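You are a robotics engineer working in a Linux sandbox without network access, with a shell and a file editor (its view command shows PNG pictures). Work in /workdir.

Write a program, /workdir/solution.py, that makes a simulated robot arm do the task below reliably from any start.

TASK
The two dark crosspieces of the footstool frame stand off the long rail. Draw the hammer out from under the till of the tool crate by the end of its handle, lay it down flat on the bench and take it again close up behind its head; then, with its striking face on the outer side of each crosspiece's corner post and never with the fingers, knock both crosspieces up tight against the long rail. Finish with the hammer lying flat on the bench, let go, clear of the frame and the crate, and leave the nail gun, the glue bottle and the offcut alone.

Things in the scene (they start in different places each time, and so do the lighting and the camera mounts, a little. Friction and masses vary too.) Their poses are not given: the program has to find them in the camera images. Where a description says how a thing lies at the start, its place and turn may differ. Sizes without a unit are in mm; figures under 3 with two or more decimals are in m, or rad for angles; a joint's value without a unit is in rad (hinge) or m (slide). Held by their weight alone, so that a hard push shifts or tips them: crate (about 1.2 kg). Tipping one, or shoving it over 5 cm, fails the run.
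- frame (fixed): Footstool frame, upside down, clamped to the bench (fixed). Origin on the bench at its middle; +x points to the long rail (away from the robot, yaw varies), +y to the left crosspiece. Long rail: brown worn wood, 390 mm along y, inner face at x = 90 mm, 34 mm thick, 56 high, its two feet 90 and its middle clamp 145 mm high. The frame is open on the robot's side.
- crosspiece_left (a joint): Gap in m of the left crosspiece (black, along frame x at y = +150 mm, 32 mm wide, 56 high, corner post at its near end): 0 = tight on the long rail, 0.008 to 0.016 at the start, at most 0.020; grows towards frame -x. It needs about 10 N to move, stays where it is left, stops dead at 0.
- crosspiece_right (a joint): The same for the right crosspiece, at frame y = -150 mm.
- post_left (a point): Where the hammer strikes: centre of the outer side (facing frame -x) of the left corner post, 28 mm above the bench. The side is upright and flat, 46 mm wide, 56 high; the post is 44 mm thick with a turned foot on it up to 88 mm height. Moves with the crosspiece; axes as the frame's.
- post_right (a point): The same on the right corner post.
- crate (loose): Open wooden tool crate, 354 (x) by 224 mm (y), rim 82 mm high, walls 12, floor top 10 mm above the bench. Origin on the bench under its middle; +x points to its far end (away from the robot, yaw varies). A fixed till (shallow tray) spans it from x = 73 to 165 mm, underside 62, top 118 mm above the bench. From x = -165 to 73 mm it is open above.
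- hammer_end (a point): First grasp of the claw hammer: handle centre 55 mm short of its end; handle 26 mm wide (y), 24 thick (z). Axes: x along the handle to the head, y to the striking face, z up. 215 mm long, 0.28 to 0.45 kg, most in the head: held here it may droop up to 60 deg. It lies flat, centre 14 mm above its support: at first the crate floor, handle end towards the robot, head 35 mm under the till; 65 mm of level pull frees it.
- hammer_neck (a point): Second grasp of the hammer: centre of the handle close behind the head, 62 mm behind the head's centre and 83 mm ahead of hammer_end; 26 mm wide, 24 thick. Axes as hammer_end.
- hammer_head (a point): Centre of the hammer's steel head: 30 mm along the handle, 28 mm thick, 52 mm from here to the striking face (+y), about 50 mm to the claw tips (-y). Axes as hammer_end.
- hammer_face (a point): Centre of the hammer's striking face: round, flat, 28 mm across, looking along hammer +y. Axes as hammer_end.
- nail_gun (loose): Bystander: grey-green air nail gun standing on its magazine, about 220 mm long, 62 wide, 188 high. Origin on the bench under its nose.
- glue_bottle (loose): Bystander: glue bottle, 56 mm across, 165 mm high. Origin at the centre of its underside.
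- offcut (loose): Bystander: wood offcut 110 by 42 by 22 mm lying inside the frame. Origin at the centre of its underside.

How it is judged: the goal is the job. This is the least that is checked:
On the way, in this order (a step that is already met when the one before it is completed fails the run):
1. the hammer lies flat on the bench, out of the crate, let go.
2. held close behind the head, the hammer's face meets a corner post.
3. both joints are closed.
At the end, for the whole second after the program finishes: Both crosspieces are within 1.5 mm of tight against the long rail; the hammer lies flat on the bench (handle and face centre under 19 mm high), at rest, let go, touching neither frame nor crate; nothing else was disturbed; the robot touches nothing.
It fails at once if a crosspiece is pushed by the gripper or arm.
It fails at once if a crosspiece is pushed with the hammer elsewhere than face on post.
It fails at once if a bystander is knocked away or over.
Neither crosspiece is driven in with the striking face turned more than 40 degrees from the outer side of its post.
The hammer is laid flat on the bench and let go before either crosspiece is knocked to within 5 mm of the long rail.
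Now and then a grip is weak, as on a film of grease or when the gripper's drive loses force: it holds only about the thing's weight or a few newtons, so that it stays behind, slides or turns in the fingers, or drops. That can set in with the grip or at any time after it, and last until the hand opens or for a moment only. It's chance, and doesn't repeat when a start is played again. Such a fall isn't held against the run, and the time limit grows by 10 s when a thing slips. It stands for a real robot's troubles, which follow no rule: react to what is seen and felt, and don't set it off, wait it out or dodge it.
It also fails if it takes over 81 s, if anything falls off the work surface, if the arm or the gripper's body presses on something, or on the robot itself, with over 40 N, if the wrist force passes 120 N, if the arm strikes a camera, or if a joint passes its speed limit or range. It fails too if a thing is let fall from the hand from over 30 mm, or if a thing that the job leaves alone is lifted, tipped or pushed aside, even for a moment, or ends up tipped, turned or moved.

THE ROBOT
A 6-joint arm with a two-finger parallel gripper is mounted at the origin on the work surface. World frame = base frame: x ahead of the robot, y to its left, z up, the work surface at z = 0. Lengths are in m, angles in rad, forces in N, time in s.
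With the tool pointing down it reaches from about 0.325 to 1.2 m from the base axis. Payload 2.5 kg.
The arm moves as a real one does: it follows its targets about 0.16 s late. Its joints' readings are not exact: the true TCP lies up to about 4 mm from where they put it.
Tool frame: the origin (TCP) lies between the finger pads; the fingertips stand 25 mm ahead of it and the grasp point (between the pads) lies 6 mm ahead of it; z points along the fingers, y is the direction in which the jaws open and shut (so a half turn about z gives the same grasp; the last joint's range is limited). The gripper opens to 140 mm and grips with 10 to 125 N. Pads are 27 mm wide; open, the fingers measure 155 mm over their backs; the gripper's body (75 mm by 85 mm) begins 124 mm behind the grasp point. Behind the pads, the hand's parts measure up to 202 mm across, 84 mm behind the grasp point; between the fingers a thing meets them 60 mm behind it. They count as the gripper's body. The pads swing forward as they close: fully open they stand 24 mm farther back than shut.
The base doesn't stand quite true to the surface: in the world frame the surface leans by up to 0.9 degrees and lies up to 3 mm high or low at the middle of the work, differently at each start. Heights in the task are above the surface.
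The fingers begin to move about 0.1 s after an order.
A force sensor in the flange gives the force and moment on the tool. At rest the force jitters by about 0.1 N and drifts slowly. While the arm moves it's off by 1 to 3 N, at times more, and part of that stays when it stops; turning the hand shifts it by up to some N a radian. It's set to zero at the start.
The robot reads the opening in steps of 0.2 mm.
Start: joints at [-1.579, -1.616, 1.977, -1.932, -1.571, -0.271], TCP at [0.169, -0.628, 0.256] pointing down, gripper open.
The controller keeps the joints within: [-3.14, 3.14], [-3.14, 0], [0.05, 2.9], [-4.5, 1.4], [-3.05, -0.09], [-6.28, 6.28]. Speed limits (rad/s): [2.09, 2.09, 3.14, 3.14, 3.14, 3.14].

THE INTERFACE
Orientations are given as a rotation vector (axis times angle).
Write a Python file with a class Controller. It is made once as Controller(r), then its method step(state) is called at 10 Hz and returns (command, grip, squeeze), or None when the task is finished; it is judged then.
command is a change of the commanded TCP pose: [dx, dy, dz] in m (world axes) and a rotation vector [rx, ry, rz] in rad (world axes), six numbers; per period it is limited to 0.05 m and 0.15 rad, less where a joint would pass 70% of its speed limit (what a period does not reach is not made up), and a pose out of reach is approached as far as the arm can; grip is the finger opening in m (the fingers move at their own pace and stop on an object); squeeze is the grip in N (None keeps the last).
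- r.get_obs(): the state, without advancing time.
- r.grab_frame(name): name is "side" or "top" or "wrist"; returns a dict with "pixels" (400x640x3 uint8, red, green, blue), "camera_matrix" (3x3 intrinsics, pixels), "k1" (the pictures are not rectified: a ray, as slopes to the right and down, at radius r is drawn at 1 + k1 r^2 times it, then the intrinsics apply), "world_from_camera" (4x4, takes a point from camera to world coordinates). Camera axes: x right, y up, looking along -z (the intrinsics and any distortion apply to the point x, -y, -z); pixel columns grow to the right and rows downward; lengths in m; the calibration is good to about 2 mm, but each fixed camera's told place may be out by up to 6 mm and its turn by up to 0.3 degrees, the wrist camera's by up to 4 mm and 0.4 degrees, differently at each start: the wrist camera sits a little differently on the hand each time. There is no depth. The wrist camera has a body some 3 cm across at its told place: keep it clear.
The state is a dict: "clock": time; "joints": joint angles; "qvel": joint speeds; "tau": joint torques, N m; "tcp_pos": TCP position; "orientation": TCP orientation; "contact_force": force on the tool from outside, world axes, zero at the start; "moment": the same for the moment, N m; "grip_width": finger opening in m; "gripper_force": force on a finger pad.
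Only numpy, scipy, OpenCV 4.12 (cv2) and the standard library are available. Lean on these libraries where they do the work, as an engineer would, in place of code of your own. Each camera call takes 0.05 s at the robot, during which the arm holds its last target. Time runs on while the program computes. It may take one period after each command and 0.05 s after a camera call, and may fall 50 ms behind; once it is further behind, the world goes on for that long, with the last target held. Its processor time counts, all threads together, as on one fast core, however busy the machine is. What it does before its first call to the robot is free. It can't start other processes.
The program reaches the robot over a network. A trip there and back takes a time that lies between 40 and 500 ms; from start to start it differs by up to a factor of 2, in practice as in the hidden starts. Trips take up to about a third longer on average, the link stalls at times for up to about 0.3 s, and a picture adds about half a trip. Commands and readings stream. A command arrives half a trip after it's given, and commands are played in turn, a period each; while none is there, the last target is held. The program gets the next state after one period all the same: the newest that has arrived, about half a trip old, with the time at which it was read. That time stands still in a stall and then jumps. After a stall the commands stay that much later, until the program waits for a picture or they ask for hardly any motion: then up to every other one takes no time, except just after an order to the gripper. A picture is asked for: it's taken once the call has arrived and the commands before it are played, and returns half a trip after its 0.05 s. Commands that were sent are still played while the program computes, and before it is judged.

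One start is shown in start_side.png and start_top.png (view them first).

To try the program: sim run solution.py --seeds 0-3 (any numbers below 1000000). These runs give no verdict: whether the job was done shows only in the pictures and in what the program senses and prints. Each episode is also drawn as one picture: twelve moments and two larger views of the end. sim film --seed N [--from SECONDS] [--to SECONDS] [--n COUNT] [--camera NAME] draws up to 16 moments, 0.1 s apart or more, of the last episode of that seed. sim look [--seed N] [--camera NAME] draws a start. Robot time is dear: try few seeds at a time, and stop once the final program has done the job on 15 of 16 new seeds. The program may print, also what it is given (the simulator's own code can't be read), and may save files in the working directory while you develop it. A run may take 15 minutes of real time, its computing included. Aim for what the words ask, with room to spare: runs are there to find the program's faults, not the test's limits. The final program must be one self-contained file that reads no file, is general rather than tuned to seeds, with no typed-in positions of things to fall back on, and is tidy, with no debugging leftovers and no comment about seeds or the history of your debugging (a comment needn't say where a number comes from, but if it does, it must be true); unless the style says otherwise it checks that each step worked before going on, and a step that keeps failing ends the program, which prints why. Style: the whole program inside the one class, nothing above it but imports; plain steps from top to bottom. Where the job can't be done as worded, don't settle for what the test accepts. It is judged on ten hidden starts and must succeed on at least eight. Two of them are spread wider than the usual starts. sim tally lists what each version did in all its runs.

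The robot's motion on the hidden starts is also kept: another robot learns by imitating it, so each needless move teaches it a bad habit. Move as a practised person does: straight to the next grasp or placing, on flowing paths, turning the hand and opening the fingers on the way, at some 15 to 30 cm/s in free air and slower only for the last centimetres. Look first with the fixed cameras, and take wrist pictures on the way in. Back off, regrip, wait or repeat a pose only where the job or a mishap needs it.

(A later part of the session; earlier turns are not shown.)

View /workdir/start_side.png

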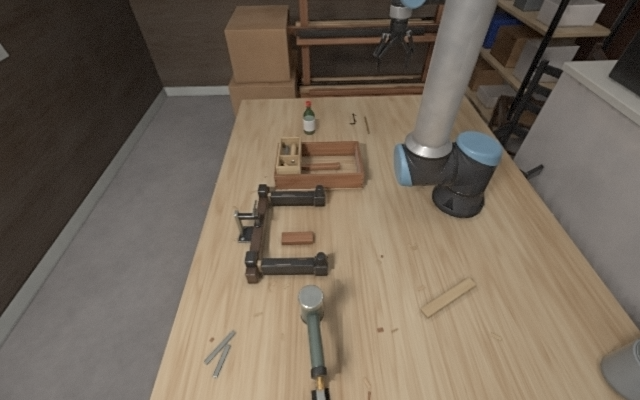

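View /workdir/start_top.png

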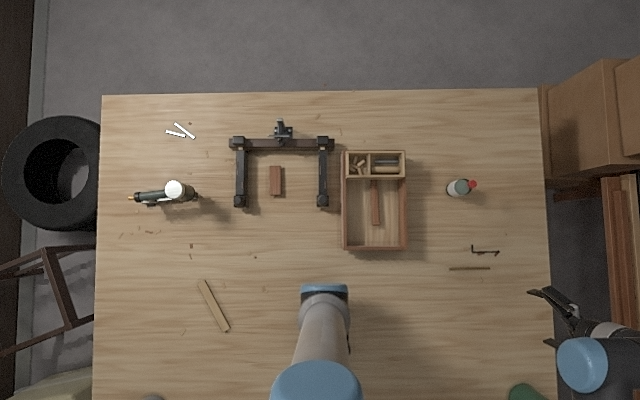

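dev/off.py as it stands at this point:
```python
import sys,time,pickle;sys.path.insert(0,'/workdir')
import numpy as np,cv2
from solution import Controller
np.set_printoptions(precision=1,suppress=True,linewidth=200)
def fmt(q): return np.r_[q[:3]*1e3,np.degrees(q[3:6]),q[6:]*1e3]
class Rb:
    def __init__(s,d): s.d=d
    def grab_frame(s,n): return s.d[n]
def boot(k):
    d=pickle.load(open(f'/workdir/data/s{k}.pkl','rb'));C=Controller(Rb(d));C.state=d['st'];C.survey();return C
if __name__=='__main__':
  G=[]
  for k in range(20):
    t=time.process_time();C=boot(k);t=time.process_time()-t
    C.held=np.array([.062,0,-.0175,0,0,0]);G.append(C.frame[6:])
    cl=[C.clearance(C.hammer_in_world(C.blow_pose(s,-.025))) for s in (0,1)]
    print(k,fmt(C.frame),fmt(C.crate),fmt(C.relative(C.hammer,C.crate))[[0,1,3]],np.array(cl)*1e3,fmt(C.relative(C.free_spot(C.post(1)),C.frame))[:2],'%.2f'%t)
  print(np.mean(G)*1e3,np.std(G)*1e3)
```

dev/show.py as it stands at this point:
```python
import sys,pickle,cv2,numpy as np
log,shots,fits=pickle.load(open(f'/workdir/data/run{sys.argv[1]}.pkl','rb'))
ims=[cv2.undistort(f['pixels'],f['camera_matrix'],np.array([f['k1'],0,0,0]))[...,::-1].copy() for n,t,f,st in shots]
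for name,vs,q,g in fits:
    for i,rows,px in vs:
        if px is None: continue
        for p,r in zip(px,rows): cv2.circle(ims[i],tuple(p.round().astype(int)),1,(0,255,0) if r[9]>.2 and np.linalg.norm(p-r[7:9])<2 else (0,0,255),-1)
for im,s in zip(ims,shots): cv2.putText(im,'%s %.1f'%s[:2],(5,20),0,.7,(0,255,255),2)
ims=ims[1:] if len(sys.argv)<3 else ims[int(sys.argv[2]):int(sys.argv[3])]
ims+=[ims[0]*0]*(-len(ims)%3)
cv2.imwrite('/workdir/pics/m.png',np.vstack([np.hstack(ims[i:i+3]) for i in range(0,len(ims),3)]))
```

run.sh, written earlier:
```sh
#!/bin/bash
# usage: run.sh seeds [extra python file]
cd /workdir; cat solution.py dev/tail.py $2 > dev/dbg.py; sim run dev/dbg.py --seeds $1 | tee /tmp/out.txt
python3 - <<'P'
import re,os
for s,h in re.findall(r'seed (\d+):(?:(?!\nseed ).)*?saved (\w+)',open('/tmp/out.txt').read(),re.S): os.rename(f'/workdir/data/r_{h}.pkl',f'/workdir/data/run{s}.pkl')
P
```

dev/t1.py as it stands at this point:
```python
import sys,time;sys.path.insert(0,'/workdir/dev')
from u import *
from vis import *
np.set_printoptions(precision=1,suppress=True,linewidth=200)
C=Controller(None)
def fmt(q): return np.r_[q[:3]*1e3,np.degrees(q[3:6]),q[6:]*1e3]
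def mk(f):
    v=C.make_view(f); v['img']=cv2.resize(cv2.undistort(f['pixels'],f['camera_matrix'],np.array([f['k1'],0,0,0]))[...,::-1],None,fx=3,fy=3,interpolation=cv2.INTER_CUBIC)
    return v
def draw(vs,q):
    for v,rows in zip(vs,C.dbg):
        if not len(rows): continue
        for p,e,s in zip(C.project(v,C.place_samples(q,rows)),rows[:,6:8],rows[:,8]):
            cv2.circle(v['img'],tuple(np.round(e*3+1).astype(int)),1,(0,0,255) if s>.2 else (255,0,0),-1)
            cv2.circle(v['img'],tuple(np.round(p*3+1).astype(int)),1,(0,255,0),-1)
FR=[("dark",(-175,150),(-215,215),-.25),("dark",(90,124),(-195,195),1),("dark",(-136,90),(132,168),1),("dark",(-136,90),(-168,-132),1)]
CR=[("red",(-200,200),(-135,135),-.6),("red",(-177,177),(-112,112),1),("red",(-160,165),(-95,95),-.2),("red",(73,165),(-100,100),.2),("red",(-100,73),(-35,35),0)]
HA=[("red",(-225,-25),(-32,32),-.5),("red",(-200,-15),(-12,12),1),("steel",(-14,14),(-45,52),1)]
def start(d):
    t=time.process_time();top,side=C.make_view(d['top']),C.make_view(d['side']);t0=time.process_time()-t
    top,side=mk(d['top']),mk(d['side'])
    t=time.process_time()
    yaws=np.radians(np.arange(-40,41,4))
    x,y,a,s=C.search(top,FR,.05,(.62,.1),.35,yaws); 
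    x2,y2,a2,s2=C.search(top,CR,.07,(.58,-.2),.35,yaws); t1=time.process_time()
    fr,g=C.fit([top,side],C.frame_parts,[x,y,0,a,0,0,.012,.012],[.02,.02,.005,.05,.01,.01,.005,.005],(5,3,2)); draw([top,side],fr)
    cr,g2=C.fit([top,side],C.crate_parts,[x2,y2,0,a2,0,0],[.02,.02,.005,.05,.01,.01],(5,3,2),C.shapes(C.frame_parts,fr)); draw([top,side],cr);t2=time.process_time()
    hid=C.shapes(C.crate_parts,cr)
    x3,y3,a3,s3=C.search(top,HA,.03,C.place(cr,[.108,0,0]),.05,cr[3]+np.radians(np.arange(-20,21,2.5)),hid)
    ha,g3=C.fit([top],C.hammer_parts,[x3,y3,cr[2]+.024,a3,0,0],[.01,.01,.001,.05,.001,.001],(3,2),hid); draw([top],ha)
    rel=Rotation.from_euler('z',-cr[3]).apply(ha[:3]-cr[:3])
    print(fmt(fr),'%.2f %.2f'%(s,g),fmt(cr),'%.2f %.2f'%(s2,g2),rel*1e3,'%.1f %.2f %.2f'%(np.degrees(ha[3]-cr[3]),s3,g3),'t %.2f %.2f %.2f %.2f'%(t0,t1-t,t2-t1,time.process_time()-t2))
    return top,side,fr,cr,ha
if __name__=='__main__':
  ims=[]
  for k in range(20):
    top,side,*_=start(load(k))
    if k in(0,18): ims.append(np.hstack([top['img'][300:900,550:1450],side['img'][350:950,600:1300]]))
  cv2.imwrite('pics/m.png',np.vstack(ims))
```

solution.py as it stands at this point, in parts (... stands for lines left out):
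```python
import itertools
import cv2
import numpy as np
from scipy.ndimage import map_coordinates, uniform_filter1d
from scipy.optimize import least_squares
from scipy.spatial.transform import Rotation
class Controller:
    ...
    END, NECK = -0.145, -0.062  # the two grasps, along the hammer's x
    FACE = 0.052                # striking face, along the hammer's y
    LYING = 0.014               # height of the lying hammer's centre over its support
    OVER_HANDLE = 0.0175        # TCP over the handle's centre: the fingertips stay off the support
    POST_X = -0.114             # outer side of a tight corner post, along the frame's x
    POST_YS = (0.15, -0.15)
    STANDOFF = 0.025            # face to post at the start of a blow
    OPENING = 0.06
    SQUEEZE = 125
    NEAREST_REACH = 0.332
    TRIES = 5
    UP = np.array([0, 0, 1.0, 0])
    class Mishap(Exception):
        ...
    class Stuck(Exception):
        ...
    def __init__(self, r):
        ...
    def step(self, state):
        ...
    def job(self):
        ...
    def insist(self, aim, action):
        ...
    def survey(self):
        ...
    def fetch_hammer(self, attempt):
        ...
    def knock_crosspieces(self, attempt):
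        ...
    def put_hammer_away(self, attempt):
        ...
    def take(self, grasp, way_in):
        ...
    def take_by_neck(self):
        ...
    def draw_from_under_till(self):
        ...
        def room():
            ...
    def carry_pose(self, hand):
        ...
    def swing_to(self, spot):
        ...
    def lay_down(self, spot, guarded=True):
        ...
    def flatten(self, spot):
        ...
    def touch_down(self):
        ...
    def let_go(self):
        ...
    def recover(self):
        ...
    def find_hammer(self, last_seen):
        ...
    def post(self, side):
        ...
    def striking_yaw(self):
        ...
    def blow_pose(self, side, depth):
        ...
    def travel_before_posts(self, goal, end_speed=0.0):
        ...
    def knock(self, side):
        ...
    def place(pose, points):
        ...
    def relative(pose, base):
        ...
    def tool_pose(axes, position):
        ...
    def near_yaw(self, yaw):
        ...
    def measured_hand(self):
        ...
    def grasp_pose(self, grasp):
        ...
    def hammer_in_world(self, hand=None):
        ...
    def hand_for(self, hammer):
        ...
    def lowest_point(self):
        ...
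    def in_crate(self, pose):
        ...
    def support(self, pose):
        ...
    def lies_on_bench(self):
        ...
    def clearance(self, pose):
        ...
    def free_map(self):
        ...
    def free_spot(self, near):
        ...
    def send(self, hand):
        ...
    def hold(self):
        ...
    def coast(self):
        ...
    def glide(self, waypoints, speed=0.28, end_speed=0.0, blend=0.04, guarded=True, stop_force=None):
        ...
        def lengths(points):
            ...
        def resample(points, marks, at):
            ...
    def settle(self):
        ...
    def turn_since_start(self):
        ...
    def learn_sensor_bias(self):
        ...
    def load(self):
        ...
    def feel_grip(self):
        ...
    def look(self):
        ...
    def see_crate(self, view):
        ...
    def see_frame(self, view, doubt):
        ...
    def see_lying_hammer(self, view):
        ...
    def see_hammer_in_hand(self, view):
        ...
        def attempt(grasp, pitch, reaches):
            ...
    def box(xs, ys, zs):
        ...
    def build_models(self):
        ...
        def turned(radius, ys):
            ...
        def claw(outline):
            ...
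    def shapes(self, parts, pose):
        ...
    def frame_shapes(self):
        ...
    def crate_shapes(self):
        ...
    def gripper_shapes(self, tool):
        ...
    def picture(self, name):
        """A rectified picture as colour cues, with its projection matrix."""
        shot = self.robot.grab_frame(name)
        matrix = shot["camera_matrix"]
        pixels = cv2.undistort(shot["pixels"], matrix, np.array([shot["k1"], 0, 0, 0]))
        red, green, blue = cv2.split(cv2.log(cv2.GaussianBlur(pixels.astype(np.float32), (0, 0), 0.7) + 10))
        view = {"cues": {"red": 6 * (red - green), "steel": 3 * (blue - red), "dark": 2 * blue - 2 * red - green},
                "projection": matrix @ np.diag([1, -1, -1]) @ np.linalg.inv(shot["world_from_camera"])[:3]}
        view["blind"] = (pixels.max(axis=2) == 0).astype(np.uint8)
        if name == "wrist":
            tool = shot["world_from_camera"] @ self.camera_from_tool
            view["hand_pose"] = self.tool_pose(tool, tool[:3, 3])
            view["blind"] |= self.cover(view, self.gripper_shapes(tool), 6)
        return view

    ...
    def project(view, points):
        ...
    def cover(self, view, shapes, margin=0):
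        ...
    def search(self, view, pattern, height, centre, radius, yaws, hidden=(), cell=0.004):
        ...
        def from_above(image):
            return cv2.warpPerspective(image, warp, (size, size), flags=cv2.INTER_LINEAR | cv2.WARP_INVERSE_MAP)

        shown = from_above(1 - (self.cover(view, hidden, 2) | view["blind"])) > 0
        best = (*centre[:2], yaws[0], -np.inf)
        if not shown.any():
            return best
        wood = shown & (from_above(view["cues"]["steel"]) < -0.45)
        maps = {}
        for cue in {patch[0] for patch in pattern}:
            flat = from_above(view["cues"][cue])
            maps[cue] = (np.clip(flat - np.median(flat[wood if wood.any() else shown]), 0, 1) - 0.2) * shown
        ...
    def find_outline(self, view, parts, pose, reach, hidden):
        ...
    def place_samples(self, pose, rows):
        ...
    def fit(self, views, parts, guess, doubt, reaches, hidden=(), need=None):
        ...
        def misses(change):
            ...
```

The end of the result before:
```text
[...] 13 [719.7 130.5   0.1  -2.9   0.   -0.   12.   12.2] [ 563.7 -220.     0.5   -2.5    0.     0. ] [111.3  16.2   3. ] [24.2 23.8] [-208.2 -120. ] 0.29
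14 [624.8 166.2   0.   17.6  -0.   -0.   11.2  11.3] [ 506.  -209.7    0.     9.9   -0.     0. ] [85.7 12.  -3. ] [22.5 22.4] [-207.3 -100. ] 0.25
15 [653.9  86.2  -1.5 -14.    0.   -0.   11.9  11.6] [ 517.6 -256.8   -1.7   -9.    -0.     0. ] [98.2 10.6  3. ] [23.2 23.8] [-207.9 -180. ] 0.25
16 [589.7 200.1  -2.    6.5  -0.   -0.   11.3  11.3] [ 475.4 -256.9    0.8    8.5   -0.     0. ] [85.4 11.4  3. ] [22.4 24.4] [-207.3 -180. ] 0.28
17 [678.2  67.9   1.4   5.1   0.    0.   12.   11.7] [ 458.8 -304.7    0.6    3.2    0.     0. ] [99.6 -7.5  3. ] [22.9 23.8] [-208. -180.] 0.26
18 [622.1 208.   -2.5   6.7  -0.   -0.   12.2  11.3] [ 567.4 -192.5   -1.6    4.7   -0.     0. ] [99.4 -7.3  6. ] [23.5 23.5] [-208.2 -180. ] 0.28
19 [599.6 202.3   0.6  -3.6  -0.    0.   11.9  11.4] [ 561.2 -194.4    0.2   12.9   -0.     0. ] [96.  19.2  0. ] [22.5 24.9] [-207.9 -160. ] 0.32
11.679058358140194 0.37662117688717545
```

```bash
cd /workdir; cat > dev/o2.py <<'E'
import sys;sys.path.insert(0,'/workdir/dev')
import off,solution,numpy as np
src=open('/workdir/solution.py').read()
for k in (0,.3,.5,.7):
  for off_ in (.2,.3):
    ns={};exec(src.replace('6 * (red - green)','6 * (red - green) + %f * green'%k).replace('0, 1) - 0.2)','0, 1) - %f)'%off_),ns);off.Controller=ns['Controller']
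    r=[]
    for s in range(20):
        try: C=off.boot(s);r.append(C.relative(C.hammer,C.crate)[0]*1e3)
        except Exception as e: r.append(0)
    print(k,off_,np.round(r).astype(int))
E
python3 dev/o2.py
```

```text
0 0.2 [ 97  97  96 104 100  89  88  96  88 100  85 100 105 111  86  98  85 100  99  96]
0 0.3 [ 97  97 100 104 100  89  96 100  88 100  85 104 105 111  94 109  85 100 103  96]
0.3 0.2 [ 96 101 100 104 100 102  96 104  97 104  97 104 105 111 105 102  91 100 107  96]
0.3 0.3 [100 101 100 104 100 102 100 104  97 104  97 104 105 115 105 106  91 100 107  96]
0.5 0.2 [100 106 104 104 104 102  88 100  97 104 101 104 105 115 106 106  98  96 107  96]
0.5 0.3 [100 105 100 104 104 102  96 108  97 104 101 104 105 115 105 106  98  99 111  96]
0.7 0.2 [104 105 104 108 104 102  88 112 102 107 104 107 105 115 110 110 102  99 111 100]
0.7 0.3 [104 105 104 108 104 114  92 108 102 107 104 107 105 115 110 110 102  99 111 100]
```

```bash
cd /workdir; sed -i 's/"red": 6 \* (red - green), "steel": 3 \* (blue - red), "dark"/"red": 6 * red - 5.5 * green, "steel": 3 * (blue - red), "dark"/; s/0, 1) - 0.2) \* shown/0, 1) - 0.25) * shown/' solution.py; dev/run.sh 1; python3 dev/show.py 1
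```

View /workdir/pics/m.png

```text
seed 1: ran (39.41 s, 0.2 s of it while the program computed)
  peaks (forces smoothed over 0.04 s; joint_speed as a share of its limit): {'wrist_N': 40.74, 'joint_speed': 0.39}
  printed:
    0.0 frame q=0.85 n=205 [599.9 157.4  -0.2  16.9  -0.    0.   11.9  11.4] d [ 3.9  1.4 -0.2  0.9 -0.   0.  -0.1 -0.6] 60ms
    0.0 crate q=0.87 n=198 [ 452.1 -278.9    1.2   -7.6    0.     0. ] d [ 0.1 -2.9  1.2  0.4  0.   0. ] 32ms
    2.9 crate q=0.82 n=117 [ 450.3 -281.6    0.8   -7.4    0.     0. ] d [-1.8 -2.7 -0.4  0.2  0.   0. ] 32ms
    3.0 hammer q=1.00 n=73 [ 558.3 -310.    24.9   -7.     0.    -0. ] d [ 1.   1.8  0.   0.6  0.  -0. ] 32ms
    5.7 hammer* q=0.25 n=129 [ 353.9 -280.6   28.6   -7.3    1.3    0. ] d [ 1.8  3.4  0.  -0.2  1.3  0. ] 32ms
    5.7 hammer* q=0.25 n=129 [ 353.9 -280.6   28.6   -7.3    1.3    0. ] d [ 1.8  3.4  0.  -0.2  1.3  0. ] 32ms
    5.7 s, trying to fetch the hammer: the hammer is not seen in the hand
    5.9 settled load [-0.   0.  -3.4] gaps [11.9 11.4]
    6.3 hammer* q=0.25 n=129 [ 350.5 -280.    28.5   -7.3    1.3    0. ] d [ 1.8  3.5 -0.  -0.3  1.3  0.1] 31ms
    6.3 hammer* q=0.25 n=129 [ 350.5 -280.    28.5   -7.3    1.3    0. ] d [ 1.8  3.5 -0.  -0.3  1.3  0.1] 32ms
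    the hammer is not seen in the hand
    touch after 6.0 mm creep, actual 3.8; held [145.    0.  -17.5] [ 0.  0. -0.]
    8.7 crate q=0.70 n=142 [ 451.5 -282.5    1.4   -7.5    0.     0. ] d [ 1.2 -0.9  0.5 -0.1  0.   0. ] 24ms
    8.7 hammer q=0.82 n=147 [ 492.8 -300.8   26.1  352.2    0.1   -0.2] d [-0.9 -3.9  0.7 -1.8  0.1 -0.2] 44ms
    8.7 hammer q=0.76 n=142 [ 492.2 -300.5   25.7  352.3    0.1  179.9] d [-1.5 -3.6  0.4 -1.7  0.1 -0.1] 44ms
    9.8 crate q=0.76 n=137 [ 451.4 -282.4    1.4   -7.5    0.     0. ] d [-0.1  0.1  0.  -0.   0.   0. ] 36ms
    9.9 hammer q=0.83 n=127 [ 492.8 -300.6   26.1  352.2    0.1   -0.2] d [ 0.1  0.1  0.   0.   0.  -0. ] 36ms
    12.5 hammer* q=0.27 n=129 [ 350.5 -278.   104.8   -8.     0.7   -0.1] d [ 1.2  3.3  0.  -0.2  0.7  0.1] 53ms
    12.5 hammer* q=0.27 n=129 [ 350.5 -278.   104.7   -8.1    0.7   -0.1] d [ 1.2  3.3  0.  -0.2  0.7  0.1] 32ms
    12.5 s, trying to fetch the hammer: the hammer is not seen in the hand
    13.0 settled load [ 0.3  0.4 -3.4] gaps [11.9 11.4]
    13.3 hammer* q=0.33 n=124 [ 350.3 -277.3  130.2   -8.     0.7   -0.1] d [ 1.4  3.3 -0.1 -0.2  0.6  0.1] 34ms
    13.3 hammer* q=0.33 n=124 [ 350.3 -277.3  130.2   -8.     0.7   -0.1] d [ 1.4  3.3 -0.2 -0.2  0.7  0.1] 36ms
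    the hammer is not seen in the hand
    touch after 6.0 mm creep, actual 3.5; held [145.    0.  -17.7] [ 0.   0.1 -0.2]
    16.5 crate q=0.75 n=142 [ 451.5 -282.5    1.4   -7.5    0.     0. ] d [ 0.1 -0.2  0.   0.   0.   0. ] 24ms
    16.5 hammer q=0.82 n=143 [ 493.5 -299.8   25.8  351.5    0.1   -0.1] d [-4.  -4.6  0.3 -2.5  0.1 -0.1] 64ms
    16.5 hammer q=0.75 n=142 [ 492.9 -299.5   25.5  351.6    0.1  179.9] d [-4.5 -4.3  0.  -2.4  0.1 -0.1] 60ms
    17.7 crate q=0.74 n=136 [ 451.8 -282.3    1.2   -7.5    0.     0. ] d [ 0.3  0.2 -0.3 -0.   0.   0. ] 34ms
    17.8 hammer q=0.81 n=127 [ 493.2 -299.7   25.5  351.4    0.1   -0.1] d [-0.5 -0.1  0.  -0.1  0.  -0. ] 44ms
    20.4 hammer* q=0.28 n=127 [ 351.3 -275.2  104.4   -8.8    0.6   -0.1] d [ 1.3  3.2  0.  -0.2  0.6  0. ] 51ms
    20.4 hammer* q=0.28 n=127 [ 351.3 -275.2  104.4   -8.8    0.6   -0.1] d [ 1.3  3.2  0.  -0.2  0.6  0. ] 52ms
    20.4 s, trying to fetch the hammer: the hammer is not seen in the hand
    20.8 settled load [-0.6 -0.3 -3.1] gaps [11.9 11.4]
    21.1 hammer* q=0.25 n=123 [ 350.9 -274.5  130.    -8.8    0.4   -0.1] d [ 1.3  3.3 -0.1 -0.2  0.3  0.1] 52ms
    21.1 hammer* q=0.25 n=123 [ 350.9 -274.5  130.    -8.8    0.4   -0.1] d [ 1.3  3.3 -0.1 -0.2  0.4  0.1] 32ms
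    the hammer is not seen in the hand
    touch after 6.0 mm creep, actual 3.8; held [145.    0.  -17.6] [ 0.   0.1 -0.1]
    24.2 crate q=0.78 n=142 [ 451.9 -282.6    1.4   -7.5    0.     0. ] d [ 0.1 -0.2  0.2  0.   0.   0. ] 32ms
    24.2 hammer q=0.81 n=141 [ 493.3 -299.    26.   350.6    0.    -0.1] d [ 0.5  5.4  0.6  2.6  0.  -0.1] 68ms
    24.2 hammer q=0.77 n=137 [ 492.7 -298.8   25.8  350.6    0.   179.9] d [-0.2  5.6  0.4  2.6  0.  -0.1] 72ms
    25.4 crate q=0.69 n=137 [ 451.8 -282.3    1.3   -7.5    0.     0. ] d [-0.   0.2 -0.1 -0.   0.   0. ] 32ms
    25.5 hammer q=0.78 n=127 [ 493.5 -298.8   26.   350.6    0.    -0.1] d [ 0.2  0.   0.   0.   0.  -0. ] 40ms
    27.6 s, trying to fetch the hammer: the handle is not between the fingers
    28.1 settled load [0.7 0.1 0.6] gaps [11.9 11.4]
    29.8 crate q=0.80 n=142 [ 452.1 -280.6    1.4   -8.     0.1    0. ] d [ 0.2  1.7  0.1 -0.5  0.   0. ] 28ms
    29.8 hammer q=0.84 n=121 [ 489.2 -290.2   25.3  325.5   -0.     0.1] d [ 0.7  3.6 -0.1  1.5 -0.   0.1] 68ms
    29.8 hammer q=0.74 n=120 [ 488.8 -288.9   24.9  325.9   -0.   180.1] d [ 0.3  4.9 -0.5  1.9 -0.   0.1] 48ms
    31.5 crate q=0.76 n=178 [ 453.9 -280.7    1.9   -8.3    0.1    0. ] d [ 1.8 -0.1  0.6 -0.2  0.  -0. ] 39ms
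    31.6 hammer q=0.80 n=131 [ 491.2 -289.9   25.8  326.1   -0.     0.1] d [ 0.2  0.4  0.   0.6  0.  -0. ] 36ms
    34.0 hammer* q=0.29 n=139 [ 363.3 -204.4   28.6  -33.6    1.7    0.2] d [ 1.4  3.  -0.2  0.3  1.7  0.1] 48ms
    34.0 hammer* q=0.29 n=139 [ 363.4 -204.5   28.6  -33.6    1.7    0.2] d [ 1.4  3.  -0.2  0.3  1.7  0.1] 52ms
    34.0 s, trying to fetch the hammer: the hammer is not seen in the hand
    34.2 settled load [ 0.7  0.1 -4. ] gaps [11.9 11.4]
    34.6 hammer* q=0.30 n=139 [ 361.3 -204.1   29.3  -33.5    1.8    0.2] d [ 1.3  2.9 -0.2  0.4  1.8  0.1] 32ms
    34.6 hammer* q=0.30 n=139 [ 361.3 -204.2   29.3  -33.5    1.8    0.2] d [ 1.4  2.9 -0.2  0.4  1.8  0.1] 32ms
    the hammer is not seen in the hand
    touch after 7.0 mm creep, actual 4.5; held [145.    0.  -17.4] [ 0.  -0.   0.1]
    37.1 crate q=0.76 n=179 [ 454.4 -278.1    2.    -9.1    0.1    0. ] d [ 0.6  2.6  0.1 -0.8  0.  -0. ] 40ms
    37.1 hammer q=0.84 n=132 [ 481.4 -285.5   26.3  325.6   -0.    -0. ] d [ 0.7  4.6  0.3  1.6 -0.  -0. ] 76ms
    37.1 hammer q=0.73 n=130 [ 480.9 -284.7   25.7  325.8    0.   180. ] d [ 0.2  5.4 -0.3  1.8  0.   0. ] 80ms
    Stopped: could not fetch the hammer in 5 tries
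    saved c9861e
seed 1 drawn, picture: /workdir/pics/film_22_1.png
1 run
```

```text
read_image /workdir/pics/m.png failed: ret.returncode=1, ret.stderr=b'convert: the picture is 1920x4400 pixels; each side may be at most 4096\n'
```

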